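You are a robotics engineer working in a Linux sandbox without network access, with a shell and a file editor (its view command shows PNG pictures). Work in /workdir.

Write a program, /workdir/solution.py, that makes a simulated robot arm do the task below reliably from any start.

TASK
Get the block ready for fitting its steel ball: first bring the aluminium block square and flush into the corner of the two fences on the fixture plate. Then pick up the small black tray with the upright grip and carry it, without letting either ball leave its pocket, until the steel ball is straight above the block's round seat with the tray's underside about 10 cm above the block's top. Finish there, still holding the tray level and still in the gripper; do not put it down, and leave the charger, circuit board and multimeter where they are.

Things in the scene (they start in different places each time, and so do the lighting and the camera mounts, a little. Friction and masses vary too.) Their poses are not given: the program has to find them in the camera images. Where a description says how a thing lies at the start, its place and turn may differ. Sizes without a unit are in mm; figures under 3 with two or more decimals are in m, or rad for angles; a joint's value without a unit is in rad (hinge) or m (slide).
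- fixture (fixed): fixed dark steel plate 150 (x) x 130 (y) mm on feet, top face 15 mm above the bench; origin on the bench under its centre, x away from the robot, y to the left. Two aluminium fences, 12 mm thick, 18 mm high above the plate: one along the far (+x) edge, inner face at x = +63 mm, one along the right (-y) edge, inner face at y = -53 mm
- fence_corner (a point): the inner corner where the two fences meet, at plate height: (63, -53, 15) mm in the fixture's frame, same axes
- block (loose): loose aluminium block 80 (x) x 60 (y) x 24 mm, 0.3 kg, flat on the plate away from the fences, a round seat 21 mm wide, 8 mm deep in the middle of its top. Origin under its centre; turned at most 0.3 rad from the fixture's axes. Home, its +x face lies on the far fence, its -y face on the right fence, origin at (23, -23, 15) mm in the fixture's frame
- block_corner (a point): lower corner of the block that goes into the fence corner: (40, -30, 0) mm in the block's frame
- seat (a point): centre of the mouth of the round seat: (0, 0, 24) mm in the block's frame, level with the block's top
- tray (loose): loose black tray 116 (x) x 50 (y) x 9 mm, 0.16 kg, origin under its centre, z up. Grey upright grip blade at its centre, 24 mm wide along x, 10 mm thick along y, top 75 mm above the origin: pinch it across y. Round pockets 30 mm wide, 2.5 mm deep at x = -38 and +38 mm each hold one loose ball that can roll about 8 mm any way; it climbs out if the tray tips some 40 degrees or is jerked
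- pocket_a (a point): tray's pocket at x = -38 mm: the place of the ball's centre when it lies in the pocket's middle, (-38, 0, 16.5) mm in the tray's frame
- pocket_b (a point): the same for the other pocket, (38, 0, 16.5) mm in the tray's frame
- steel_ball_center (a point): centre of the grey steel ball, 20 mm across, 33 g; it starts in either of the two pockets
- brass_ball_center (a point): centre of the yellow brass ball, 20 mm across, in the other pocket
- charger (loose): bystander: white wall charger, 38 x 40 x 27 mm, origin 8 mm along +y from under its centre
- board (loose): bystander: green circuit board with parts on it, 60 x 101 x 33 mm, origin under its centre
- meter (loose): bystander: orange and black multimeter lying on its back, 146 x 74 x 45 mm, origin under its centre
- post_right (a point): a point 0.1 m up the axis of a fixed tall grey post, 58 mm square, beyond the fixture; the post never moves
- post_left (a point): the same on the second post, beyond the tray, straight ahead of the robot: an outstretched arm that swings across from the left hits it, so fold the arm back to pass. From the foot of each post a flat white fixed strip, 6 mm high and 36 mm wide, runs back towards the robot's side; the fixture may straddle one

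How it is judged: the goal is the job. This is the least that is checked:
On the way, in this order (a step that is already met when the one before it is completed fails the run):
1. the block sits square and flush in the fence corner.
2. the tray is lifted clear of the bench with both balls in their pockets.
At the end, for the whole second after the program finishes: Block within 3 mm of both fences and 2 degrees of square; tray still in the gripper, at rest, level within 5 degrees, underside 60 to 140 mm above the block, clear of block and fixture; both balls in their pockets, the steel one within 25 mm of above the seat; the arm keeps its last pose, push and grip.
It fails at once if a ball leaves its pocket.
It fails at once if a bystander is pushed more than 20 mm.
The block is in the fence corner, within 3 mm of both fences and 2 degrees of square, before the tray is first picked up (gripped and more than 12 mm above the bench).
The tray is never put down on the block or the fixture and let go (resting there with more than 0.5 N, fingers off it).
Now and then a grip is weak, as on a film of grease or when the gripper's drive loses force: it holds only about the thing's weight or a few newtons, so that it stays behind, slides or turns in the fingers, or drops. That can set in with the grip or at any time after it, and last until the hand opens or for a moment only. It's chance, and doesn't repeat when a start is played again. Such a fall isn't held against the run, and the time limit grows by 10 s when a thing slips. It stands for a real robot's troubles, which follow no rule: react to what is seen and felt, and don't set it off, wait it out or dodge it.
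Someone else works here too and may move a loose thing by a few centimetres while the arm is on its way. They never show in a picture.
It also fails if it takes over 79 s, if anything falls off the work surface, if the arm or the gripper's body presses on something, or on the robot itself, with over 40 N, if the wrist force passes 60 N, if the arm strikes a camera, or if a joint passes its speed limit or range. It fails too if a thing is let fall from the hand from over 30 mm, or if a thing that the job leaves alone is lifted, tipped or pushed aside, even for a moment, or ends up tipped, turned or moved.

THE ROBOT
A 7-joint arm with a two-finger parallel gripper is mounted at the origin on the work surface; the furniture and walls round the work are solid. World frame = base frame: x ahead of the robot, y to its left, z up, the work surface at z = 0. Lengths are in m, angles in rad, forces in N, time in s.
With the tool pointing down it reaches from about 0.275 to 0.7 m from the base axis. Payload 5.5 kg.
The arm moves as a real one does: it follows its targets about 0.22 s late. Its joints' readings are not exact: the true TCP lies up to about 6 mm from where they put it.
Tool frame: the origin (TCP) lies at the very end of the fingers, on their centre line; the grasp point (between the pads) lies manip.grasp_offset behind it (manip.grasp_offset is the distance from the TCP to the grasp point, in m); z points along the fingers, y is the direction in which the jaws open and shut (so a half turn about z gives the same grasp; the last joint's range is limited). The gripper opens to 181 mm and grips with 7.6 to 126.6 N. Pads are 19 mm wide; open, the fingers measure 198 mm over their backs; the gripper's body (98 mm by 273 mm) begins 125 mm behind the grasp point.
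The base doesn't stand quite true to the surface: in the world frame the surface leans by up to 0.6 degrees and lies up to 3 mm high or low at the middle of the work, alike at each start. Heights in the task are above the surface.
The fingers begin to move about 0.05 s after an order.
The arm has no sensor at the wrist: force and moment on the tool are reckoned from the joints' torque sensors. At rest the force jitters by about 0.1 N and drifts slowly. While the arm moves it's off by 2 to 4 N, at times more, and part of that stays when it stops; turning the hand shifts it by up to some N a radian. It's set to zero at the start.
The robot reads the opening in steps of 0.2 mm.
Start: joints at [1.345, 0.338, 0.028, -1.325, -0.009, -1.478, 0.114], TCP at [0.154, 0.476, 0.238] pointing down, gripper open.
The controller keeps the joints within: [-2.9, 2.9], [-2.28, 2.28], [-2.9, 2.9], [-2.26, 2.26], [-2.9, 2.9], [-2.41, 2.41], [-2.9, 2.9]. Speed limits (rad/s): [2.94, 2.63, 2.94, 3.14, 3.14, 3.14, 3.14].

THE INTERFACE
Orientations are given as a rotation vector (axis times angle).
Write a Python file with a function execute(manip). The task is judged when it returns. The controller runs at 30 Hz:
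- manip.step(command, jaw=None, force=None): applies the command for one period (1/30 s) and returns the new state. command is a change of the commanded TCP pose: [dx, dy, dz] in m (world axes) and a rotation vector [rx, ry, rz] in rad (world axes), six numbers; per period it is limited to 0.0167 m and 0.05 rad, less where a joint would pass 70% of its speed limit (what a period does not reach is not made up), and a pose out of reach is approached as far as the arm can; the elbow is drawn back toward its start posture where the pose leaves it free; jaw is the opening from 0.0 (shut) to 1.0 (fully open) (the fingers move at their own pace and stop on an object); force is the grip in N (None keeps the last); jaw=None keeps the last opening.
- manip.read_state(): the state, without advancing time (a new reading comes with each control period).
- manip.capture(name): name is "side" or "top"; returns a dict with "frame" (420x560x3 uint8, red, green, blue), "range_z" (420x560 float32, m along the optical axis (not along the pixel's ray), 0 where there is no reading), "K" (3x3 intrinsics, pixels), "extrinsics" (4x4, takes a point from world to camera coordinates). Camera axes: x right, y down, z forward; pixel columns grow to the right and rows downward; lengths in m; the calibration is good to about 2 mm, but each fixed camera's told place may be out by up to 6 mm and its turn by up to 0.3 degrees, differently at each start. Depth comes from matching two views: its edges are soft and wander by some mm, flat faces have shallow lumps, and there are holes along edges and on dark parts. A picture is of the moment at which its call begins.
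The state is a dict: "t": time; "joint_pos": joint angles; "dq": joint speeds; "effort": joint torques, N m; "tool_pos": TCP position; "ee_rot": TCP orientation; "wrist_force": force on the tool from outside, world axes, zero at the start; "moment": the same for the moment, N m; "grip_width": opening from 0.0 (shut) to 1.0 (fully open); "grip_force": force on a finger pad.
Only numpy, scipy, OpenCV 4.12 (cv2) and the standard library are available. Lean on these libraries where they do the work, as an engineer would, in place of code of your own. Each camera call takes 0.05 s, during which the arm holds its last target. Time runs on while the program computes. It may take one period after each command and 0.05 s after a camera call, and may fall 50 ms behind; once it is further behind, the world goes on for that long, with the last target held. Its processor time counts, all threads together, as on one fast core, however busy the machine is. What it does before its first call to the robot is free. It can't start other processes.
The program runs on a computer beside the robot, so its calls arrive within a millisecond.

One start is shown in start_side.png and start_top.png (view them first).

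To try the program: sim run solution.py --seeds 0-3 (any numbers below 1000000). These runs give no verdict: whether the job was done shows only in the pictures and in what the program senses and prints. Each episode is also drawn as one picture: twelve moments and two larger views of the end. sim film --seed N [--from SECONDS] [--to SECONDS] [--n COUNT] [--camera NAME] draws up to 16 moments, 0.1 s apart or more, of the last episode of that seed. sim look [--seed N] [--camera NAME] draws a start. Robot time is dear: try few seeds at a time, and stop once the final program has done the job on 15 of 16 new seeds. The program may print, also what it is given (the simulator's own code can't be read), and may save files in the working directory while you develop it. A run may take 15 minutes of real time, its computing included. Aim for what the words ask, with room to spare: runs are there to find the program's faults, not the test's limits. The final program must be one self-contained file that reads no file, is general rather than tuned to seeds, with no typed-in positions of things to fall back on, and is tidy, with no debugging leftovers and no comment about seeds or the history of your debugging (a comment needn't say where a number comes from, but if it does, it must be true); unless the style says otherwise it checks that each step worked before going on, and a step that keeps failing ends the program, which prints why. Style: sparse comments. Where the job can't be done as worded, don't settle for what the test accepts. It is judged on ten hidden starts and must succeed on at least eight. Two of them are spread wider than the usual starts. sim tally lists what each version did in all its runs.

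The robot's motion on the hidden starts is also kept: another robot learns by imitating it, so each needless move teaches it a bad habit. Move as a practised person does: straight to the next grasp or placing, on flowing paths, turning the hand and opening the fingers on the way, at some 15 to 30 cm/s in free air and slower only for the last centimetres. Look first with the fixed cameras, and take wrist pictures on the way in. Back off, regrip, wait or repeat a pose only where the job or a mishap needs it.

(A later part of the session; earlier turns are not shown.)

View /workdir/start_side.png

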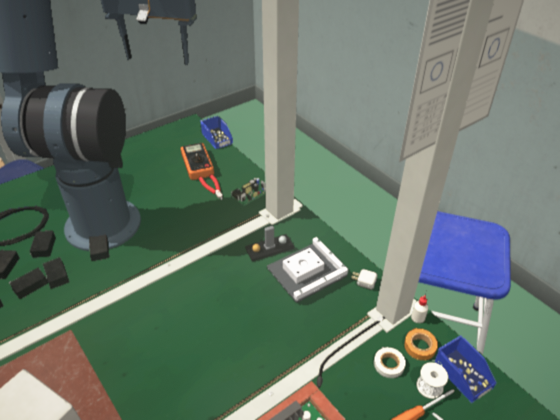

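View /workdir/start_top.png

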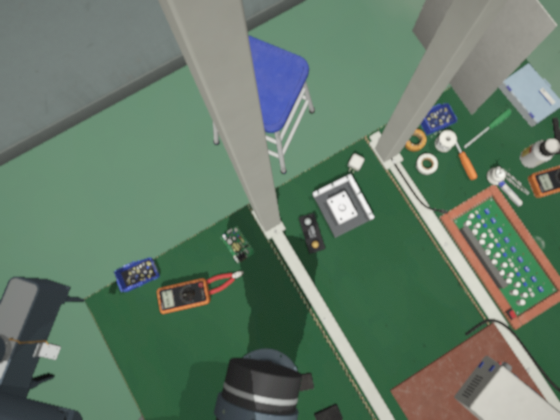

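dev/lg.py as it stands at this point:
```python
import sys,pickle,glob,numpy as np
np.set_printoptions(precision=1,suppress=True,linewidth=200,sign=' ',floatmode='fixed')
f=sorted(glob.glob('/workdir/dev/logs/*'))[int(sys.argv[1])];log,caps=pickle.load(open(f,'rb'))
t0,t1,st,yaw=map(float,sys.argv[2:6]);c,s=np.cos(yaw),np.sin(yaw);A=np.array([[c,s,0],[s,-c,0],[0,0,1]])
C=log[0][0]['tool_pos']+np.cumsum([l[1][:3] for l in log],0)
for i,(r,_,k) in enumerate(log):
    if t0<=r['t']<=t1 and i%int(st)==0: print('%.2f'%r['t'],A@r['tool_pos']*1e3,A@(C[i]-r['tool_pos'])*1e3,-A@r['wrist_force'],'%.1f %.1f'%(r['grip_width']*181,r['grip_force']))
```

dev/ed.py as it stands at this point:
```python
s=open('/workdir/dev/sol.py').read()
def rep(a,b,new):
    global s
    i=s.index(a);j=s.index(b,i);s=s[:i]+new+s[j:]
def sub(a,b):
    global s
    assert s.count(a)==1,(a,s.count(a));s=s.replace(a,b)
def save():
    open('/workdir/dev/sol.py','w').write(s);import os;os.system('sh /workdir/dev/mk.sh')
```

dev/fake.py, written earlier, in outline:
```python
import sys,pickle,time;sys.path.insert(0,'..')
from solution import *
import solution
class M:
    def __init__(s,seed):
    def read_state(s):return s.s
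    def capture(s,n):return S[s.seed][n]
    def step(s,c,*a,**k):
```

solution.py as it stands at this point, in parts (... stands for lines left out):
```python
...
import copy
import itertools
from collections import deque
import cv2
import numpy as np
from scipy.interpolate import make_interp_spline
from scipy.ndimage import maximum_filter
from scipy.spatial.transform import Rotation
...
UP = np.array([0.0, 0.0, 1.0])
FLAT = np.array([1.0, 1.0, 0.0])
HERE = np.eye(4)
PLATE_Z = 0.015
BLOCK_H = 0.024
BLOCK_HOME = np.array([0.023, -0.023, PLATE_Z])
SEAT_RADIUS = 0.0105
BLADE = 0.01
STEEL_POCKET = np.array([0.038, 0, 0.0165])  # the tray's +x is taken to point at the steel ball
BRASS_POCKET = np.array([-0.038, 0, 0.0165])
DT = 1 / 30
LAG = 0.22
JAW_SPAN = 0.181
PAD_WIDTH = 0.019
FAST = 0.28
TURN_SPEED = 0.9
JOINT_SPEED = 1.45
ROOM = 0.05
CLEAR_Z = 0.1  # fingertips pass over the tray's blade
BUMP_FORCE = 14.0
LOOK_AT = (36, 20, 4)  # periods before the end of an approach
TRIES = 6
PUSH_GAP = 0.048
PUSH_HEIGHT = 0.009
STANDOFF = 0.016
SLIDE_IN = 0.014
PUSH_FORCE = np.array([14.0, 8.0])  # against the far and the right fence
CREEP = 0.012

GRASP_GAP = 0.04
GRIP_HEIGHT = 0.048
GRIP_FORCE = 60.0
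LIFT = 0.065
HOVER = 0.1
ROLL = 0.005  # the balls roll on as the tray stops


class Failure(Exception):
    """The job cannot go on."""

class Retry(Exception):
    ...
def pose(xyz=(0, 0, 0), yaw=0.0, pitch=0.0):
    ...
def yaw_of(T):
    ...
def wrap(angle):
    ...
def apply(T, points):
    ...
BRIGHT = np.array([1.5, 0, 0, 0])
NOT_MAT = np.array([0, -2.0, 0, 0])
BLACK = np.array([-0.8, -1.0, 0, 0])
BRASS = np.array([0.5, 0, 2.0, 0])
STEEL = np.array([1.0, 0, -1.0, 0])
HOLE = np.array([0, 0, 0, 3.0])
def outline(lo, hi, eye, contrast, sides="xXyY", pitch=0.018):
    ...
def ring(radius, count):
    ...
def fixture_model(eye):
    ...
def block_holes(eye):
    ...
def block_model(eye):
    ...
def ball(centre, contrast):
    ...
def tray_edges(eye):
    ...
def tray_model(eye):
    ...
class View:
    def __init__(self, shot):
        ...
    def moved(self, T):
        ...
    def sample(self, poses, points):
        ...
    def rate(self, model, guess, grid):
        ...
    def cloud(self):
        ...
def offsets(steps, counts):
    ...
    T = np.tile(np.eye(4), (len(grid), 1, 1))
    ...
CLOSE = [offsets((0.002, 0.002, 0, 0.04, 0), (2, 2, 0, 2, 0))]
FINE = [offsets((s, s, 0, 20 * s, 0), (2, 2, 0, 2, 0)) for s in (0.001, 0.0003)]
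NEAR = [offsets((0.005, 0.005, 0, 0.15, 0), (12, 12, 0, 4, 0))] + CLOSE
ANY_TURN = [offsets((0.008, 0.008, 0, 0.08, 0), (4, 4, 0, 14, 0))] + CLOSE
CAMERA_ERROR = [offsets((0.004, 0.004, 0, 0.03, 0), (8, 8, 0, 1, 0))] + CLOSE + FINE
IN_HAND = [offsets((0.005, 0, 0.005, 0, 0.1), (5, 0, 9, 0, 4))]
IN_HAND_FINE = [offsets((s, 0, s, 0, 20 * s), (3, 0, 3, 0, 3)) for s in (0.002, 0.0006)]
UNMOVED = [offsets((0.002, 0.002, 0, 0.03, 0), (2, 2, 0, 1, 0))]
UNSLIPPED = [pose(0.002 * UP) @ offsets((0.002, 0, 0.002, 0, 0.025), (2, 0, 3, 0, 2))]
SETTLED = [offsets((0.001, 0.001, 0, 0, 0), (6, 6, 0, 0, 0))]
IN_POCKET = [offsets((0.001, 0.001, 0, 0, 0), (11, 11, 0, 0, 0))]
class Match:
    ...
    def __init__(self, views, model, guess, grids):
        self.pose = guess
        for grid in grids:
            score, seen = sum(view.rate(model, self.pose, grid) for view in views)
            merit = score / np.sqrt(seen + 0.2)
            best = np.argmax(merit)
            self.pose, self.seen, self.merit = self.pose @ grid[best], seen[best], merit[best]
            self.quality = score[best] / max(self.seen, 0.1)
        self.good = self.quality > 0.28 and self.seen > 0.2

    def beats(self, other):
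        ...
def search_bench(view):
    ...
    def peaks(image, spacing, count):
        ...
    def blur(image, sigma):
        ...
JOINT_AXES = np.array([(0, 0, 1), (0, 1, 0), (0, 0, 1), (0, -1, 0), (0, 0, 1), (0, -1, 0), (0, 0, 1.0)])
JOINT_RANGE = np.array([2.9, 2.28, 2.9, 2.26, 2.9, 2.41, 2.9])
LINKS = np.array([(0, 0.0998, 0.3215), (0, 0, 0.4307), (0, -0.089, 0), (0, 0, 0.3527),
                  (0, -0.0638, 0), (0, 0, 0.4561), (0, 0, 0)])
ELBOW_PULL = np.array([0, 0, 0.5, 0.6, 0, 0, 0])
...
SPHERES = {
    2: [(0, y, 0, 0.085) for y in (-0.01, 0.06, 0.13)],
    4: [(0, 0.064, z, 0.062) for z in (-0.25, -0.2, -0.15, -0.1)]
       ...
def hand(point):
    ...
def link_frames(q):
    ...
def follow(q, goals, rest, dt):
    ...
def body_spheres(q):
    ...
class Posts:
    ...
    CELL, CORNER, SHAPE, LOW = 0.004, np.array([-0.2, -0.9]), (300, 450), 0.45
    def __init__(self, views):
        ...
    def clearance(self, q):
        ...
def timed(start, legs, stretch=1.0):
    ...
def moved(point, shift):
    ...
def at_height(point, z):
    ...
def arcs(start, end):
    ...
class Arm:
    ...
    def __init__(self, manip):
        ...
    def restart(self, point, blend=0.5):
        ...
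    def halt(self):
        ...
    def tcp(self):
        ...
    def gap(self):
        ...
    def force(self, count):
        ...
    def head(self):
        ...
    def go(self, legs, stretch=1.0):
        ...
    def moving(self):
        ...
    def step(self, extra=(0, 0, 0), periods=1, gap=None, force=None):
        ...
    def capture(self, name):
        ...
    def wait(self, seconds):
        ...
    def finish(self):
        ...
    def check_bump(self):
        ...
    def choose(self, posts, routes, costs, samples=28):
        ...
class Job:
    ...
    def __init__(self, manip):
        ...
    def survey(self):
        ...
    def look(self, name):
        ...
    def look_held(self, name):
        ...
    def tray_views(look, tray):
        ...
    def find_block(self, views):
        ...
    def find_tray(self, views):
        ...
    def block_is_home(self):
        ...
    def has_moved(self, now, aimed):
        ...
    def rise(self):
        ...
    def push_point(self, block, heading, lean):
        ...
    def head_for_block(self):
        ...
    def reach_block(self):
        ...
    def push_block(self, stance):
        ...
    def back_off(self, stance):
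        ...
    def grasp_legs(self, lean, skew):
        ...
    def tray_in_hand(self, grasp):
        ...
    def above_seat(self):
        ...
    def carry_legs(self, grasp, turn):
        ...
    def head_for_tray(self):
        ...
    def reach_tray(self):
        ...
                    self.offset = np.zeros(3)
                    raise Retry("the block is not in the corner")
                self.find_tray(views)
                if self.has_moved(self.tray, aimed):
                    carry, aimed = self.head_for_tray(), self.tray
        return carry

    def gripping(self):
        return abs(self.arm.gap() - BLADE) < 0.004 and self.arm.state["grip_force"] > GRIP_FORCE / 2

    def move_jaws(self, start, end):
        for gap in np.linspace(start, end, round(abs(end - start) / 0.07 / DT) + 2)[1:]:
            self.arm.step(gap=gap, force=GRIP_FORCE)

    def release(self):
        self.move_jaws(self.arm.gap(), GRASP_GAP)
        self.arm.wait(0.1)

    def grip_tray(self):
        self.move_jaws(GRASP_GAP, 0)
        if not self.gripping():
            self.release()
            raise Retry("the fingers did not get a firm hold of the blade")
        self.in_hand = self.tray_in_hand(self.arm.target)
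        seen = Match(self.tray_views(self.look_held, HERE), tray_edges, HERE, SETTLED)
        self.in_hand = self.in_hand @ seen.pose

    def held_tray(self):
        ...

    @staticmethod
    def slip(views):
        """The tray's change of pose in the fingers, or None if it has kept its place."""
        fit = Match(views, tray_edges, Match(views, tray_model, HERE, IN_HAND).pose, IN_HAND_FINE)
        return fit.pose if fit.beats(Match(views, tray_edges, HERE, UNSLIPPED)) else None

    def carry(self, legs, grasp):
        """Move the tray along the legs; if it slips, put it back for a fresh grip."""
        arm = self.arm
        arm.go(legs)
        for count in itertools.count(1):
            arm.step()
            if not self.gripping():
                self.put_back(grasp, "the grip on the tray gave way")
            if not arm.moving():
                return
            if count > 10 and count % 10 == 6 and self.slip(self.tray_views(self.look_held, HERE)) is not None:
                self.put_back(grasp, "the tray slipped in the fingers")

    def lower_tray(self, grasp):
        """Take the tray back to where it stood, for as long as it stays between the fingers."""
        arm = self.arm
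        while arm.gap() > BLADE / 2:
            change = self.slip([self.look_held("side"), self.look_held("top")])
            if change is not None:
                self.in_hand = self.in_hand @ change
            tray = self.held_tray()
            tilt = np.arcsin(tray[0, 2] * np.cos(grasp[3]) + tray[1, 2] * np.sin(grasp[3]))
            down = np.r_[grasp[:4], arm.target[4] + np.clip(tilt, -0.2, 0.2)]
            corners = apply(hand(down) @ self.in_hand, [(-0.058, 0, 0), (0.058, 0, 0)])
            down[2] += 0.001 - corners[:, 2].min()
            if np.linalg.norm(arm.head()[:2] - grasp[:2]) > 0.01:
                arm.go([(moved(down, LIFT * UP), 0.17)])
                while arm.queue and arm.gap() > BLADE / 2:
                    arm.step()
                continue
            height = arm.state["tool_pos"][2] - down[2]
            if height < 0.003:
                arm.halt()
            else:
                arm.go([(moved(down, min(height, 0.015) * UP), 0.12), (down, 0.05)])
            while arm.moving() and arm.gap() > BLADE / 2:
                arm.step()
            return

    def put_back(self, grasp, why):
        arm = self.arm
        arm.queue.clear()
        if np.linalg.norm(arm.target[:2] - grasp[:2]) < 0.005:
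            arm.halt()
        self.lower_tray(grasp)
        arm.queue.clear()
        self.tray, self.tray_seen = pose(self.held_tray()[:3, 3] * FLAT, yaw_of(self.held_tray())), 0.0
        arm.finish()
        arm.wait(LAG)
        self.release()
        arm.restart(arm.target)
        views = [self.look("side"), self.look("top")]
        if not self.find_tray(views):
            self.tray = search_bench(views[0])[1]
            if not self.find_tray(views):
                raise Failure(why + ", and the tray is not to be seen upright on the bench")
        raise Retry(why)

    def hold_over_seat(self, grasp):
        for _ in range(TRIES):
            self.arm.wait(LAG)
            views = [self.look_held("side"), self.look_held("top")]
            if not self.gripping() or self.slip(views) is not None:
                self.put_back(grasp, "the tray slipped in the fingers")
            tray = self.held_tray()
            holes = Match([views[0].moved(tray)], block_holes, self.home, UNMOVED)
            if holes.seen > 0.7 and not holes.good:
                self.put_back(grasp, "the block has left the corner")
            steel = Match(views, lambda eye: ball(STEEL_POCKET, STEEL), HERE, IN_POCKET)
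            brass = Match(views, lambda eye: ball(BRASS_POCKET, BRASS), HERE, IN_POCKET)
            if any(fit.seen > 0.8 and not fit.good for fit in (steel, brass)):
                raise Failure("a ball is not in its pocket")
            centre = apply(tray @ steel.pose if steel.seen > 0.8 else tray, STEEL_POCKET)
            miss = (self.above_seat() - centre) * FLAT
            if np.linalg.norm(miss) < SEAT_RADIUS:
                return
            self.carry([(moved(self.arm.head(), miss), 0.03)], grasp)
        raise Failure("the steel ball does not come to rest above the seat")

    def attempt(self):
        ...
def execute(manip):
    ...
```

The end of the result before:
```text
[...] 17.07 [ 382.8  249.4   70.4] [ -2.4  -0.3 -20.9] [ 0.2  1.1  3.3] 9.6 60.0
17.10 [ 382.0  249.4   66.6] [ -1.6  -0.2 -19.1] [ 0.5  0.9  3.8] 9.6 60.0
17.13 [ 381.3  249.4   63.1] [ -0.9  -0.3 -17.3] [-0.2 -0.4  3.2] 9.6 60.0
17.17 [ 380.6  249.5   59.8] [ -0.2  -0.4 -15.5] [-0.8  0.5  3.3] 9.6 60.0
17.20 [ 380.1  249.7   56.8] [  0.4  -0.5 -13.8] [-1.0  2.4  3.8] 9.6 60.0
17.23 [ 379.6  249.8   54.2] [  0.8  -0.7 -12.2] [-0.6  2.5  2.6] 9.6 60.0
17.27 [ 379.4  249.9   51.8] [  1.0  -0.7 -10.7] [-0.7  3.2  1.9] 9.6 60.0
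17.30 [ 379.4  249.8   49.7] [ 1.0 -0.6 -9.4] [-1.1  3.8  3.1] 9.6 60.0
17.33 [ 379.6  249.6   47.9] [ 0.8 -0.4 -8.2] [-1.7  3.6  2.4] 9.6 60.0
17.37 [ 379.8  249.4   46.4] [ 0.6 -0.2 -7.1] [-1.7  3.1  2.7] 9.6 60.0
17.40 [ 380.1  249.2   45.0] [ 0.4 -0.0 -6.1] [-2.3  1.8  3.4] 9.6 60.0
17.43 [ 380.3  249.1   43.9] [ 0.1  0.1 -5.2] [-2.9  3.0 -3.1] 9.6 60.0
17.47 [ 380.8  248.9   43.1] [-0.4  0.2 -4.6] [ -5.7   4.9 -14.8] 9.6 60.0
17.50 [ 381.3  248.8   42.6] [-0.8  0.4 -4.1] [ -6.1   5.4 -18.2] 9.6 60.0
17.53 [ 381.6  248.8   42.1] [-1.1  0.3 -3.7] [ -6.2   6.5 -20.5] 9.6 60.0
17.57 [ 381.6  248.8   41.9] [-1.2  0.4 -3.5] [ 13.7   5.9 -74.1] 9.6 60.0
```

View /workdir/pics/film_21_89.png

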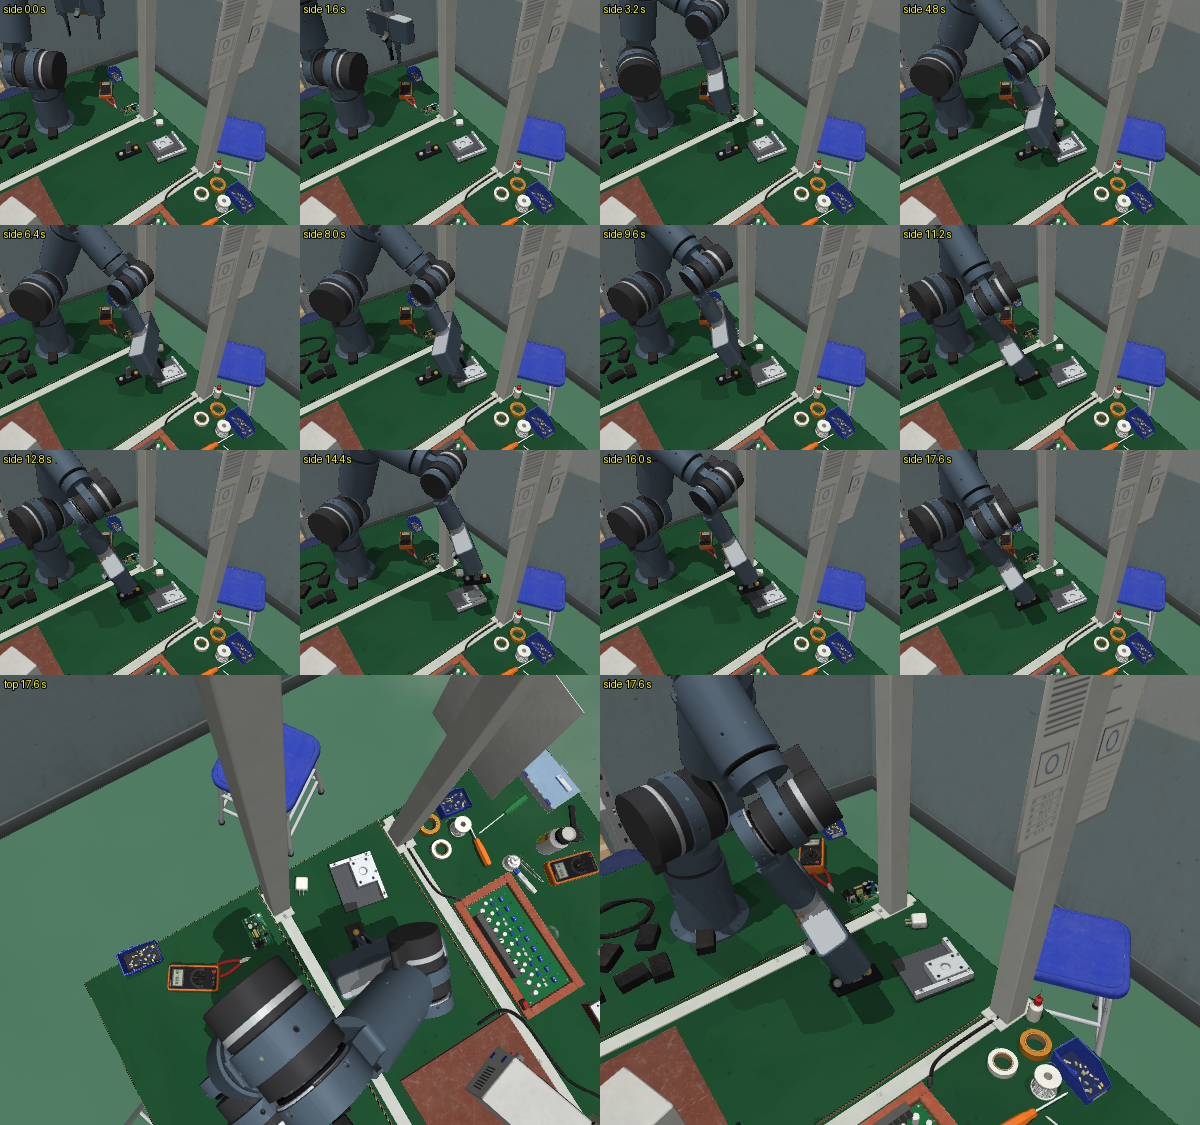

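```bash
cd /workdir/dev; python3 lg.py -2 11.5 12.5 1 0 | head -22; python3 - <<'E'
import pickle,glob,numpy as np
for f in sorted(glob.glob('logs/*')):
    log,_=pickle.load(open(f,'rb'));g=np.array([l[0]['grip_force'] for l in log]);F=np.array([l[0]['wrist_force'] for l in log]);i=np.argmax(g>40);print(np.linalg.norm(F[i:i+15]-F[i-6],axis=1).max())
from ed import *
rep("    def carry(self","    def hold_over_seat",'''    def carry(self, legs, grasp):
        """Move the tray along the legs; if it slips, put it back for a fresh grip."""
        arm = self.arm
        arm.go(legs)
        for count in itertools.count(1):
            arm.step()
            if not self.gripping() or count > 10 and count % 10 == 6:
                if not self.gripping(): print('%.2f'%arm.state['t'], 'weak', arm.gap(), arm.state['grip_force'])  #D
                self.check_hold(self.tray_views(self.look_held, HERE), grasp)
            if not arm.moving():
                return

    def check_hold(self, views, grasp):
        slipped = self.slip(views) is not None
        self.arm.step()
        if not self.gripping():
            self.put_back(grasp, "the grip on the tray gave way")
        if slipped:
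            self.put_back(grasp, "the tray slipped in the fingers")

    def set_down_point(self, grasp):
        """Waypoint that stands the tray, as it now hangs in the fingers, where it was taken from."""
        change = self.slip([self.look_held("side"), self.look_held("top")])
        if change is not None:
            self.in_hand = self.in_hand @ change
        heading = self.arm.target[3]
        tilt = np.arcsin(self.held_tray()[:2, 2] @ (np.cos(heading), np.sin(heading)))
        down = np.r_[grasp[:4], self.arm.target[4] + np.clip(tilt, -0.2, 0.2)]
        ends = apply(hand(down) @ self.in_hand, [(-0.058, 0, 0), (0.058, 0, 0)])
        return moved(down, -(ends[:, 2].min() + 0.001) * UP)

    def lower_tray(self, grasp):
        """Take the tray back to the bench, for as long as it stays between the fingers."""
        arm = self.arm
        if np.linalg.norm(arm.target[:2] - grasp[:2]) < 0.005:
            arm.restart(arm.target, blend=0.4)
        else:
            arm.go([(moved(self.set_down_point(grasp), LIFT * UP), 0.17)])
            while arm.queue and self.pinching():
                arm.step()
        if not self.pinching():
            return
        down = self.set_down_point(grasp)
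        arm.go([(at_height(down, min(arm.head()[2], down[2] + 0.012)), 0.12), (down, 0.04)])
        while arm.moving() and self.pinching():
            # a light grip lets the blade give when the tray meets the bench
            arm.step(force=LIGHT_GRIP if arm.state["tool_pos"][2] < down[2] + 0.025 else None)

    def put_back(self, grasp, why):
        arm = self.arm
        print('%.2f'%arm.state['t'], 'put back', why, arm.gap(), arm.state['grip_force'])  #D
        self.lower_tray(grasp)
        if not self.pinching():
            arm.restart(np.r_[arm.state["tool_pos"] + 0.01 * UP, arm.target[3:]])
            arm.step(gap=GRASP_GAP)
        tray = self.held_tray()
        self.tray, self.tray_seen = pose(tray[:3, 3] * FLAT, yaw_of(tray)), 0.0
        arm.wait(LAG)
        self.release()
        arm.restart(arm.target)
        views = [self.look("side"), self.look("top")]
        if not self.find_tray(views):
            self.tray = search_bench(views[0])[1]
            if not self.find_tray(views):
                raise Failure(why + ", and the tray is not to be seen upright on the bench")
        raise Retry(why)

''')
sub('''            if not self.gripping() or self.slip(views) is not None:
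                self.put_back(grasp, "the tray slipped in the fingers")
''','''            self.check_hold(views, grasp)
''')
rep("    def gripping","    def move_jaws",'''    def pinching(self):
        return abs(self.arm.gap() - BLADE) < 0.004

    def gripping(self):
        return self.pinching() and self.arm.state["grip_force"] > GRIP_FORCE / 2

''')
sub("    def move_jaws(self, start, end):","    def move_jaws(self, start, end, force):")
sub("self.arm.step(gap=gap, force=GRIP_FORCE)","self.arm.step(gap=gap, force=force)")
sub("self.move_jaws(self.arm.gap(), GRASP_GAP)","self.move_jaws(self.arm.gap(), GRASP_GAP, LIGHT_GRIP)")
sub("self.move_jaws(GRASP_GAP, 0)","self.move_jaws(GRASP_GAP, 0, GRIP_FORCE)")
sub("GRIP_FORCE = 60.0\n","GRIP_FORCE = 60.0\nLIGHT_GRIP = 9.0\n")
save()
E
cd ..; (cat dev/run.py dev/injB.py; echo "HEIGHT=0.062;STEPS=8") > dev/runB.py; sim run dev/runB.py --seeds 11 | grep -v " [BT] q"; cat > dev/injC.py <<'E'

_st=_Rec.step
def st(s,c,jaw=None,force=None):
    r=s.m.read_state();n=getattr(s,'n',0)
    if n==0 and r['grip_force']>50 and r['tool_pos'][2]>.165: n=1;print('inject',r['t'])
    if n: s.n=n+1
    if n==1: jaw=0.0102/.181
    if n==2: jaw=0.0
    r=_st(s,c,jaw,force)
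    if 0<n<12: r=dict(r,grip_force=5.)
    return r
_Rec.step=st
E
cat dev/run.py dev/injC.py > dev/runC.py; sim run dev/runC.py --seeds 89 | grep -v " [BT] q"
```

```text
11.52 [ 516.0   96.0   39.2] [ 0.8 -0.1  0.5] [-0.7  0.9  0.9] 14.2 0.2
11.55 [ 516.2   96.0   39.3] [ 0.7 -0.1  0.4] [-0.8  0.5  1.0] 12.1 3.4
11.58 [ 516.3   96.0   39.3] [ 0.6 -0.1  0.3] [-1.4 -0.1  2.2] 9.9 7.1
11.62 [ 516.3   96.0   39.4] [ 0.5 -0.1  0.3] [-1.6  0.0  1.9] 9.6 60.0
11.65 [ 516.4   95.9   39.4] [ 0.4 -0.0  0.2] [-1.6  0.2  2.1] 9.6 60.0
11.78 [ 516.6   95.8   39.7] [ 0.2  0.2 -0.1] [-1.1  0.8  0.7] 9.9 11.2
11.92 [ 516.8   95.7   39.9] [ 0.0  0.2 -0.2] [-0.9  0.3  1.0] 9.9 10.0
11.95 [ 516.8   95.7   39.9] [-0.0  0.2 -0.3] [-1.1  0.5  0.9] 9.9 10.0
11.98 [ 516.9   95.7   40.0] [-0.0  0.2 -0.3] [-0.7  0.6  0.8] 9.9 10.0
12.02 [ 516.9   95.6   40.0] [-0.1  0.3 -0.4] [-0.6  0.6  0.7] 9.9 10.0
12.05 [ 517.0   95.6   40.1] [-0.1  0.3 -0.4] [-0.6  0.7  0.5] 9.9 10.0
12.08 [ 517.0   95.6   40.1] [-0.2  0.3 -0.5] [-0.4  0.7  0.8] 9.9 10.0
12.12 [ 517.0   95.6   40.2] [-0.2  0.3 -0.5] [-0.6  0.7  0.8] 9.9 10.0
12.15 [ 517.0   95.6   40.2] [-0.2  0.3 -0.5] [-0.7  0.9  0.7] 9.9 10.0
12.18 [ 517.0   95.6   40.2] [-0.2  0.3 -0.5] [-0.8  0.6 -0.1] 10.6 0.0
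12.22 [ 517.1   95.7   40.2] [-0.2  0.3 -0.5] [-0.7  0.8  0.1] 11.8 0.0
12.25 [ 517.1   95.7   40.2] [-0.2  0.2 -0.5] [-0.5  0.7 -0.1] 13.7 0.0
12.28 [ 517.0   95.8   40.2] [-0.2  0.2 -0.5] [-0.4  0.5  0.0] 15.7 0.0
12.32 [ 517.0   95.8   40.2] [-0.2  0.2 -0.5] [-0.4  0.5  0.0] 17.6 0.0
12.35 [ 517.0   95.7   40.1] [-0.2  0.2 -0.5] [-0.3  0.6 -0.1] 19.8 0.0
12.38 [ 517.0   95.7   40.1] [-0.2  0.2 -0.5] [-0.4  0.6 -0.2] 22.0 0.0
12.42 [ 517.0   95.7   40.1] [-0.2  0.2 -0.4] [-0.4  0.4 -0.0] 24.1 0.0
5.518982991711969
16.679059140072408
4.121512213344912
2.456773706417446
10.336682827573785
seed 11: ran (21.04 s, 0.16 s of it while the program computed)
  peaks (forces smoothed over 0.04 s; joint_speed as a share of its limit): {'wrist_N': 20.8, 'joint_speed': 0.48}
  printed:
    shifts [0.004  0.0022] [ 0.4002 -0.2754] [ 0.5351 -0.1533]
    choose 2 0.052 1.0
    8.14 felt [0.0059 0.0023] [10.2605 11.6111] True
    choose 15 0.037 1.87
    grip [ 0. -2.  0.] 0.3213900129000346 0.75
       H q 0.30 seen 0.73 gain 0.00 [ 1.4  0.  -0.6] -1.6 ['0.14', '0.22', '0.07']
    inject 13.5417
    13.61 weak 0.009889742313647424 12.611453980207443
       H q 0.33 seen 0.73 gain 0.01 [ 0.8  0.  -1.4] -1.6 ['0.19', '0.23', '0.09']
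    13.72 put back the grip on the tray gave way 0.010372168767971687 0.0
       H q 0.27 seen 1.50 gain 0.30 [  0.7   0.  -40.2] -1.6 ['0.28', '0.28', '0.29']
    Trying again: the grip on the tray gave way
    choose 15 0.037 1.0
    grip [ 1. -1.  0.] 0.3553527408632739 0.6590909090909091
       H q 0.29 seen 0.77 gain 0.00 [ 0.8  0.  -1.4] -1.6 ['0.17', '0.22', '0.07']
       H q 0.31 seen 0.73 gain 0.00 [ 0.   0.  -0.6] -1.6 ['0.14', '0.21', '0.08']
       H q 0.31 seen 0.77 gain 0.01 [0.6 0.  0.6] -1.4 ['0.13', '0.23', '0.06']
       H q 0.31 seen 0.80 gain 0.00 [-0.2  0.   1.4] -0.7 ['0.07', '0.22', '0.05']
       H q 0.30 seen 0.84 gain 0.01 [0.  0.  0.6] -0.7 ['0.15', '0.21', '0.08']
       H q 0.41 seen 1.75 gain 0.00 [-1.4  0.  -0.6] 0.0 ['0.16', '0.26', '0.14']
    holes 0.90 1.00 balls 0.76 2.00 0.76 1.00 miss [-0.0035 -0.0009 -0.    ] 0.13851836375331839
    Done: the block is in the corner and the steel ball is above its seat.
    /workdir/dev/logs/219564625.pkl
seed 11 drawn, picture: /workdir/pics/film_22_11.png
1 run
seed 89: ran (24.32 s, 0.17 s of it while the program computed)
  peaks (forces smoothed over 0.04 s; joint_speed as a share of its limit): {'wrist_N': 18.02, 'joint_speed': 0.43}
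  printed:
    shifts [0.0023 0.0019] [ 0.5492 -0.2474] [ 0.3729 -0.2513]
    choose 34 0.036 1.0
    8.22 felt [0.0033 0.0008] [9.4742 8.1962] True
    choose 4 0.046 1.32
    grip [ 1. -1.  0.] 0.4355910643935204 0.5454545454545454
       H q 0.44 seen 0.57 gain 0.00 [-0.6  0.   0. ] -0.7 ['0.11', '0.19', '0.11']
       H q 0.40 seen 0.57 gain 0.00 [-0.6  0.  -0.6] 0.0 ['0.11', '0.16', '0.10']
       H q 0.38 seen 0.59 gain 0.00 [0.6 0.  0. ] -0.7 ['0.10', '0.16', '0.12']
       H q 0.32 seen 0.59 gain 0.00 [0.6 0.  0. ] -0.7 ['0.08', '0.13', '0.11']
       H q 0.33 seen 0.57 gain 0.00 [ 0.6  0.  -1.4] -0.7 ['0.10', '0.14', '0.11']
    inject 14.15
    14.18 weak 0.00964852908648529 5.0
       H q 0.40 seen 0.64 gain 0.01 [ 0.6  0.  -0.8] -1.4 ['0.14', '0.20', '0.14']
    14.27 put back the grip on the tray gave way 0.010130955540809556 5.0
       H q 0.37 seen 0.73 gain 0.16 [  0.   0. -13.] 0.0 ['0.21', '0.27', '0.23']
       H q 0.30 seen 0.93 gain 0.01 [0.  0.  0.6] 0.7 ['0.06', '0.13', '0.07']
    Trying again: the grip on the tray gave way
    choose 4 0.054 1.0
    grip [ 0. -1.  0.] 0.4565201575557391 0.5454545454545454
       H q 0.44 seen 0.57 gain 0.00 [0. 0. 0.] -0.7 ['0.11', '0.20', '0.11']
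       H q 0.40 seen 0.55 gain 0.00 [-0.6  0.  -0.6] -0.7 ['0.10', '0.15', '0.10']
       H q 0.38 seen 0.59 gain 0.00 [0. 0. 0.] -1.4 ['0.11', '0.16', '0.11']
       H q 0.31 seen 0.61 gain 0.00 [0.6 0.  0. ] 0.0 ['0.08', '0.13', '0.10']
       H q 0.32 seen 0.59 gain 0.00 [ 0.4  0.  -1.2] 0.0 ['0.10', '0.14', '0.09']
       H q 0.39 seen 0.70 gain 0.00 [ 0.   0.  -1.4] -1.4 ['0.16', '0.21', '0.12']
       H q 0.41 seen 0.73 gain 0.01 [-1.  0. -2.] 0.7 ['0.20', '0.24', '0.11']
    holes 0.86 1.00 balls 0.61 1.00 0.90 1.00 miss [-0.0022 -0.0058 -0.    ] 0.13992417186297923
    Done: the block is in the corner and the steel ball is above its seat.
    /workdir/dev/logs/219642327.pkl
seed 89 drawn, picture: /workdir/pics/film_23_89.png
1 run
```

```bash
cd /workdir/dev; python3 - <<'E'
from ed import *
sub("self.good = self.quality > 0.28","self.good = self.quality > 0.22")
sub('''        views = [self.look("side"), self.look("top")]
        if not self.find_tray(views):
            self.tray = search_bench(views[0])[1]
            if not self.find_tray(views):
                raise Failure(why + ", and the tray is not to be seen upright on the bench")
        raise Retry(why)
''','''        self.regrip(why)
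''')
sub('''        self.tray, self.tray_seen = pose(tray[:3, 3] * FLAT, yaw_of(tray)), 0.0
        arm.wait(LAG)
        self.release()
        arm.restart(arm.target)
''','''        self.tray = pose(tray[:3, 3] * FLAT, yaw_of(tray))
        arm.wait(LAG)
''')
rep("    def release(self)","    def grip_tray",'''    def regrip(self, why):
        """Let go and find the tray afresh."""
        self.move_jaws(self.arm.gap(), GRASP_GAP, LIGHT_GRIP)
        self.arm.wait(0.1)
        self.arm.restart(self.arm.target)
        views, self.tray_seen = [self.look("side"), self.look("top")], 0.0
        if not self.find_tray(views):
            self.tray = search_bench(views[0])[1]
            if not self.find_tray(views):
                raise Failure(why + ", and the tray is not to be seen upright on the bench")
        raise Retry(why)

''')
sub('''            self.release()
            raise Retry("the fingers did not get a firm hold of the blade")''','''            self.regrip("the fingers did not get a firm hold of the blade")''')
save()
E
cat > t7.py <<'E'
from fake import *
solution.print=lambda *a:None
R=[]
for s in sorted(S):
    j=Job(M(s));V=[View(S[s][n]).moved(j.shifts[n]) for n in('top','side')]
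    b=Match(V,block_model,j.block,NEAR);t=Match(V,tray_model,j.tray,NEAR)
    R.append([Match([V[0]],fixture_model,j.fixture,FINE).quality,Match([V[1]],fixture_model,j.fixture,FINE).quality,b.quality,Match(V,block_holes,b.pose,FINE).quality,t.quality,Match(V[1:],tray_model,j.tray,NEAR).quality,Match(V[:1],tray_model,j.tray,NEAR).quality, np.linalg.norm(search_bench(V[1])[1][:3,3]-j.tray[:3,3])])
print(np.percentile(R,[0,2,10,50,100],axis=0))
E
OMP_NUM_THREADS=1 python3 t7.py; sed -n '/-- the job/,$p' ../solution.py; awk 'length>110' ../solution.py
```

```text
[[0.335 0.523 0.475 0.549 0.387 0.365 0.32  0.   ]
 [0.373 0.531 0.497 0.598 0.414 0.408 0.339 0.   ]
 [0.397 0.565 0.53  0.616 0.446 0.459 0.374 0.   ]
 [0.464 0.616 0.584 0.658 0.508 0.558 0.472 0.001]
 [0.537 0.684 0.688 0.714 0.61  0.646 0.594 0.05 ]]
# ---------------------------------------------------------------- the job

class Job:
    """Poses of things are kept as the cameras see them; self.offset takes them to the arm's readings."""

    def __init__(self, manip):
        self.arm = Arm(manip)
        self.grasp_offset = manip.grasp_offset
        self.offset = np.zeros(3)
        self.tray_seen = 0.0
        self.survey()

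    def survey(self):
        views = {name: View(self.arm.capture(name)) for name in ("top", "side")}
        self.posts = Posts(views.values())
        fixture, tray = search_bench(views["top"])
        fits = {name: Match([view], fixture_model, fixture, CAMERA_ERROR) for name, view in views.items()}
        if not all(fit.good for fit in fits.values()):
            raise Failure("the fixture was not found")
        top, side = fits["top"].pose, fits["side"].pose
        self.fixture = pose(0.6 * top[:3, 3] + 0.4 * side[:3, 3], (yaw_of(top) + yaw_of(side)) / 2)
        self.home = self.fixture @ pose(BLOCK_HOME)
        # each camera is shifted so that it sees the fixture where both together put it
        self.shifts = {name: pose(self.fixture[:3, 3] - fit.pose[:3, 3]) for name, fit in fits.items()}
        views = [view.moved(self.shifts[name]) for name, view in views.items()]
        self.block, self.tray = self.fixture @ pose(PLATE_Z * UP), self.shifts["top"] @ tray
        if not (self.find_block(views) and self.find_tray(views)):
            raise Failure("the block or the tray was not found")

    def look(self, name):
        return View(self.arm.capture(name)).moved(self.shifts[name])

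    def look_held(self, name):
        """A view in the frame that the held tray has as long as it does not slip."""
        return self.look(name).moved(np.linalg.inv(self.held_tray()))

    @staticmethod
    def tray_views(look, tray):
        """The side view, and the top view too if the hand hides much of the tray."""
        side = look("side")
        hidden = Match([side], tray_edges, tray, [HERE[None]]).seen < 0.5
        return [side, look("top")] if hidden else [side]

    def find_block(self, views):
        rough = Match(views, block_model, self.block, NEAR)
        fine = Match(views, block_holes, rough.pose, FINE)
        found = rough.quality > 0.35 and fine.quality > 0.45 and fine.seen > 0.65
        if found:
            self.block = fine.pose
        return found

    def find_tray(self, views):
        """Take a new pose for the tray if it has moved or is in better view than before."""
        rough = Match(views, tray_model, self.tray, NEAR)
        fine = Match(views, tray_edges, rough.pose, FINE)
        shifted = rough.beats(Match(views, tray_model, self.tray, UNMOVED))
        found = rough.quality > 0.33 and rough.seen > 0.45
        if found and (shifted or fine.seen > self.tray_seen):
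            self.tray, self.tray_seen = fine.pose, fine.seen
        return found

    def block_is_home(self):
        T = np.linalg.inv(self.home) @ self.block
        return T[0, 3] > -0.0025 and T[1, 3] < 0.0025 and abs(yaw_of(T)) < np.radians(1.7)

    def has_moved(self, now, aimed):
        """Whether the aim is out of date; a hand on its way down to the old place is stopped."""
        shift = np.linalg.norm(now[:3, 3] - aimed[:3, 3]) + 0.05 * abs(wrap(yaw_of(now) - yaw_of(aimed)))
        if shift > 0.008 and self.arm.head()[2] < min(self.arm.target[2], CLEAR_Z - 0.02):
            self.arm.halt()
        return shift > 0.004

    def rise(self):
        head = self.arm.head()
        return [(at_height(head, CLEAR_Z), 0.2)] if head[2] < CLEAR_Z - 0.02 else []

    # ---- the block

    def push_point(self, block, heading, lean):
        """Waypoint at which the open fingers touch the block to either side of its free corner."""
        angle, half = heading - yaw_of(block), PUSH_GAP / 2
        between = apply(block, (-0.04 - half * np.sin(angle), 0.03 - half * np.cos(angle), PUSH_HEIGHT))
        tip = between - PAD_WIDTH / 2 * np.cos(lean) * pose(yaw=heading)[:3, 0]
        return np.r_[tip + self.offset, heading, lean]

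    def head_for_block(self):
        rise, options, routes, costs = self.rise(), [], [], []
        here = rise[-1][0] if rise else self.arm.head()
        for angle, lean in ((-0.785, 0.2), (-0.785, 0.05), (-0.55, 0.2), (-0.55, 0.4)):
            stance = (yaw_of(self.fixture) + angle, lean)
            start = self.push_point(self.block @ pose((-STANDOFF, STANDOFF, 0)), *stance)
            for arc in arcs(here, at_height(start, CLEAR_Z)):
                routes.append(rise + arc + [(moved(start, 0.025 * UP), 0.16), (start, 0.08),
                                            (self.push_point(self.home, *stance), 0.03)])
                costs.append(timed(here, arc)[0][-1] + abs(angle + 0.785) + abs(lean - 0.2))
                options.append(stance)
        best, stretch = self.arm.choose(self.posts, routes, costs)
        self.arm.go(routes[best][:-1], stretch[:-1])
        return options[best]

    def reach_block(self):
        arm = self.arm
        stance, aimed = self.head_for_block(), self.block
        while arm.queue:
            arm.step(gap=PUSH_GAP, force=GRIP_FORCE)
            arm.check_bump()
            if len(arm.queue) in LOOK_AT:
                self.find_block([self.look("side")])
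                if self.has_moved(self.block, aimed):
                    stance, aimed = self.head_for_block(), self.block
        return stance

    def push_block(self, stance):
        """Lay the block against the right fence, then slide it along until the far one stops it."""
        arm = self.arm
        axes = (self.fixture[:3, :2] * (1, -1)).T
        goal = self.push_point(self.home, *stance)[:3]
        start, bias = axes @ arm.head()[:3], arm.force(8)
        aim, speed = start, np.zeros(2)
        places, on_fence, in_corner = deque(maxlen=4), False, False
        for _ in range(round(10 / DT)):
            place, load = axes @ arm.state["tool_pos"], -axes @ (arm.force(2) - bias)
            left = axes @ goal - aim
            places.append(place)
            stalled = (np.ptp(places, axis=0) < 0.0005) & (load > 0.65 * PUSH_FORCE)
            stalled = (stalled | (load > PUSH_FORCE)) & (left < 0.02)
            in_corner = on_fence and stalled[0]
            on_fence = on_fence or stalled[1]
            if in_corner or np.linalg.norm(arm.force(1) - bias) > 35 or left.min() < -0.025:
                break
            wanted = np.clip(3 * (left - 0.004), CREEP, 0.06)
            if not on_fence:
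                wanted[0] = np.clip(3 * (left[0] - SLIDE_IN), 0, 0.06)
            speed = np.minimum(wanted, speed + 0.25 * DT)
            # the servo builds up force while the target leads the hand, so load cuts the lead
            ease = np.clip((PUSH_FORCE - load) / (PUSH_FORCE - 3), -0.3, 1)
            lead = ease * (0.02 if load.max() < 4 else LAG * np.maximum(speed, CREEP))
            aim = np.minimum(aim + speed * DT, place + lead)
            arm.step((aim - start) @ axes)
        felt = (arm.state["tool_pos"] - goal) * FLAT
        self.back_off(stance)
        if not in_corner:
            self.block = pose(felt) @ self.home
            arm.go(self.rise())
            arm.finish()
            self.find_block([self.look("side")])
            raise Retry("the fences did not stop the block where expected")
        self.block, self.offset = self.home, self.offset + felt

    def back_off(self, stance):
        arm = self.arm
        contact, back = np.r_[arm.state["tool_pos"], stance], -pose(yaw=stance[0])[:3, 0]
        arm.pressing_until = arm.state["t"] + 1.1
        arm.restart(moved(contact, 0.003 * back))
        arm.go([(moved(contact, 0.015 * back + 0.003 * UP), 0.1)])
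        while arm.queue:
            arm.step()

    # ---- the tray

    def grasp_legs(self, lean, skew):
        heading = yaw_of(self.tray)
        heading += skew + np.pi * np.round((yaw_of(self.fixture) - heading) / np.pi)
        grasp = np.r_[apply(self.tray, GRIP_HEIGHT * UP) + self.offset, heading, lean]
        grasp = moved(grasp, self.grasp_offset * hand(grasp)[:3, 2])
        back = apply(pose(yaw=heading), (-0.035, 0, CLEAR_Z - grasp[2]))
        return [(moved(grasp, back), FAST), (moved(grasp, 0.35 * back), 0.14), (grasp, 0.07)]

    def tray_in_hand(self, grasp):
        """The tray's pose in the hand once the jaws have squared and centred the blade."""
        yaw = grasp[3] + np.pi * np.round((yaw_of(self.tray) - grasp[3]) / np.pi)
        T = np.linalg.inv(hand(grasp)) @ pose(self.tray[:3, 3] + self.offset, yaw)
        T[1, 3] = 0
        return T

    def above_seat(self):
        return apply(self.home, (BLOCK_H + HOVER) * UP)

    def carry_legs(self, grasp, turn):
        end = grasp + (0, 0, 0, turn, 0)
        pocket = apply(hand(end) @ self.tray_in_hand(grasp), STEEL_POCKET * FLAT)
        way = self.above_seat() + self.offset - pocket
        way -= ROLL * way * FLAT / np.linalg.norm(way * FLAT)
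        return [(moved(grasp, LIFT * UP), 0.1), (moved(end, way), 0.17)]

    def head_for_tray(self):
        """Lean the hand back to clear the posts; as a last resort take the blade askew."""
        leans = (0.25, 0.4, 0.52, 0.64, 0.76, 0.88)
        options = [*itertools.product(leans, [0], (0, -0.35, 0.35)),
                   *itertools.product(leans[2:], (0.2, 0.4), [0])]
        routes, costs = [], []
        for lean, skew, turn in options:
            legs = self.grasp_legs(lean, skew)
            grasp = legs[-1][0]
            way = apply(pose(yaw=-grasp[3]), (self.arm.head() - grasp)[:3])
            astride = abs(way[1]) < 0.01 and np.linalg.norm(way) < 0.08
            legs = [(self.arm.head(), FAST), (grasp, 0.08)] if astride else self.rise() + legs
            routes.append(legs + self.carry_legs(grasp, turn))
            costs.append(lean + abs(turn) + (3 + 3 * skew if skew else 0))
        best, stretch = self.arm.choose(self.posts, routes, costs)
        self.arm.go(routes[best][:-2], stretch[:-2])
        return routes[best][-2:]

    def reach_tray(self):
        """Bring the open fingers round the blade, watching both tray and block on the way."""
        arm = self.arm
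        carry, aimed = self.head_for_tray(), self.tray
        while arm.moving():
            off_block = arm.state["t"] > arm.pressing_until - 0.3
            arm.step(gap=GRASP_GAP if off_block else None)
            arm.check_bump()
            if off_block and len(arm.queue) in LOOK_AT or not arm.moving():
                views = self.tray_views(self.look, self.tray)
                if self.find_block(views[:1]) and not self.block_is_home():
                    self.offset = np.zeros(3)
                    raise Retry("the block is not in the corner")
                self.find_tray(views)
                if self.has_moved(self.tray, aimed):
                    carry, aimed = self.head_for_tray(), self.tray
        return carry

    def pinching(self):
        return abs(self.arm.gap() - BLADE) < 0.004

    def gripping(self):
        return self.pinching() and self.arm.state["grip_force"] > GRIP_FORCE / 2

    def move_jaws(self, start, end, force):
        for gap in np.linspace(start, end, round(abs(end - start) / 0.07 / DT) + 2)[1:]:
            self.arm.step(gap=gap, force=force)

    def regrip(self, why):
        """Let go and find the tray afresh."""
        self.move_jaws(self.arm.gap(), GRASP_GAP, LIGHT_GRIP)
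        self.arm.wait(0.1)
        self.arm.restart(self.arm.target)
        views, self.tray_seen = [self.look("side"), self.look("top")], 0.0
        if not self.find_tray(views):
            self.tray = search_bench(views[0])[1]
            if not self.find_tray(views):
                raise Failure(why + ", and the tray is not to be seen upright on the bench")
        raise Retry(why)

    def grip_tray(self):
        self.move_jaws(GRASP_GAP, 0, GRIP_FORCE)
        if not self.gripping():
            self.regrip("the fingers did not get a firm hold of the blade")
        self.in_hand = self.tray_in_hand(self.arm.target)
        seen = Match(self.tray_views(self.look_held, HERE), tray_edges, HERE, SETTLED)
        self.in_hand = self.in_hand @ seen.pose

    def held_tray(self):
        return pose(-self.offset) @ self.arm.tcp() @ self.in_hand

    @staticmethod
    def slip(views):
        """The tray's change of pose in the fingers, or None if it has kept its place."""
        fit = Match(views, tray_edges, Match(views, tray_model, HERE, IN_HAND).pose, IN_HAND_FINE)
        return fit.pose if fit.beats(Match(views, tray_edges, HERE, UNSLIPPED)) else None

    def carry(self, legs, grasp):
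        """Move the tray along the legs; if it slips, put it back for a fresh grip."""
        arm = self.arm
        arm.go(legs)
        for count in itertools.count(1):
            arm.step()
            if not self.gripping() or count > 10 and count % 10 == 6:
                self.check_hold(self.tray_views(self.look_held, HERE), grasp)
            if not arm.moving():
                return

    def check_hold(self, views, grasp):
        slipped = self.slip(views) is not None
        self.arm.step()
        if not self.gripping():
            self.put_back(grasp, "the grip on the tray gave way")
        if slipped:
            self.put_back(grasp, "the tray slipped in the fingers")

    def set_down_point(self, grasp):
        """Waypoint that stands the tray, as it now hangs in the fingers, where it was taken from."""
        change = self.slip([self.look_held("side"), self.look_held("top")])
        if change is not None:
            self.in_hand = self.in_hand @ change
        heading = self.arm.target[3]
        tilt = np.arcsin(self.held_tray()[:2, 2] @ (np.cos(heading), np.sin(heading)))
        down = np.r_[grasp[:4], self.arm.target[4] + np.clip(tilt, -0.2, 0.2)]
        ends = apply(hand(down) @ self.in_hand, [(-0.058, 0, 0), (0.058, 0, 0)])
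        return moved(down, -(ends[:, 2].min() + 0.001) * UP)

    def lower_tray(self, grasp):
        """Take the tray back to the bench, for as long as it stays between the fingers."""
        arm = self.arm
        if np.linalg.norm(arm.target[:2] - grasp[:2]) < 0.005:
            arm.restart(arm.target, blend=0.4)
        else:
            arm.go([(moved(self.set_down_point(grasp), LIFT * UP), 0.17)])
            while arm.queue and self.pinching():
                arm.step()
        if not self.pinching():
            return
        down = self.set_down_point(grasp)
        arm.go([(at_height(down, min(arm.head()[2], down[2] + 0.012)), 0.12), (down, 0.04)])
        while arm.moving() and self.pinching():
            # a light grip lets the blade give when the tray meets the bench
            arm.step(force=LIGHT_GRIP if arm.state["tool_pos"][2] < down[2] + 0.025 else None)

    def put_back(self, grasp, why):
        arm = self.arm
        self.lower_tray(grasp)
        if not self.pinching():
            arm.restart(np.r_[arm.state["tool_pos"] + 0.01 * UP, arm.target[3:]])
            arm.step(gap=GRASP_GAP)
        tray = self.held_tray()
        self.tray = pose(tray[:3, 3] * FLAT, yaw_of(tray))
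        arm.wait(LAG)
        self.regrip(why)

    def hold_over_seat(self, grasp):
        for _ in range(TRIES):
            self.arm.wait(LAG)
            views = [self.look_held("side"), self.look_held("top")]
            self.check_hold(views, grasp)
            tray = self.held_tray()
            holes = Match([views[0].moved(tray)], block_holes, self.home, UNMOVED)
            if holes.seen > 0.7 and not holes.good:
                self.put_back(grasp, "the block has left the corner")
            steel = Match(views, lambda eye: ball(STEEL_POCKET, STEEL), HERE, IN_POCKET)
            brass = Match(views, lambda eye: ball(BRASS_POCKET, BRASS), HERE, IN_POCKET)
            if any(fit.seen > 0.8 and not fit.good for fit in (steel, brass)):
                raise Failure("a ball is not in its pocket")
            centre = apply(tray @ steel.pose if steel.seen > 0.8 else tray, STEEL_POCKET)
            miss = (self.above_seat() - centre) * FLAT
            if np.linalg.norm(miss) < SEAT_RADIUS:
                return
            self.carry([(moved(self.arm.head(), miss), 0.03)], grasp)
        raise Failure("the steel ball does not come to rest above the seat")

    def attempt(self):
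        if not self.block_is_home():
            self.push_block(self.reach_block())
        legs = self.reach_tray()
        self.grip_tray()
        grasp = self.arm.target
        self.arm.restart(grasp, blend=0.7)
        self.carry(legs, grasp)
        self.hold_over_seat(grasp)


def execute(manip):
    try:
        job = Job(manip)
        for _ in range(TRIES):
            try:
                job.attempt()
                print("Done: the block is in the corner and the steel ball is above its seat.")
                return
            except Retry as trouble:
                print("Trying again:", trouble)
        raise Failure("the job failed %d times over" % TRIES)
    except Failure as failure:
        print("Stopped:", failure)
            self.maps.append(self.CELL * cv2.distanceTransform(np.uint8(free), cv2.DIST_L2, cv2.DIST_MASK_PRECISE))
```

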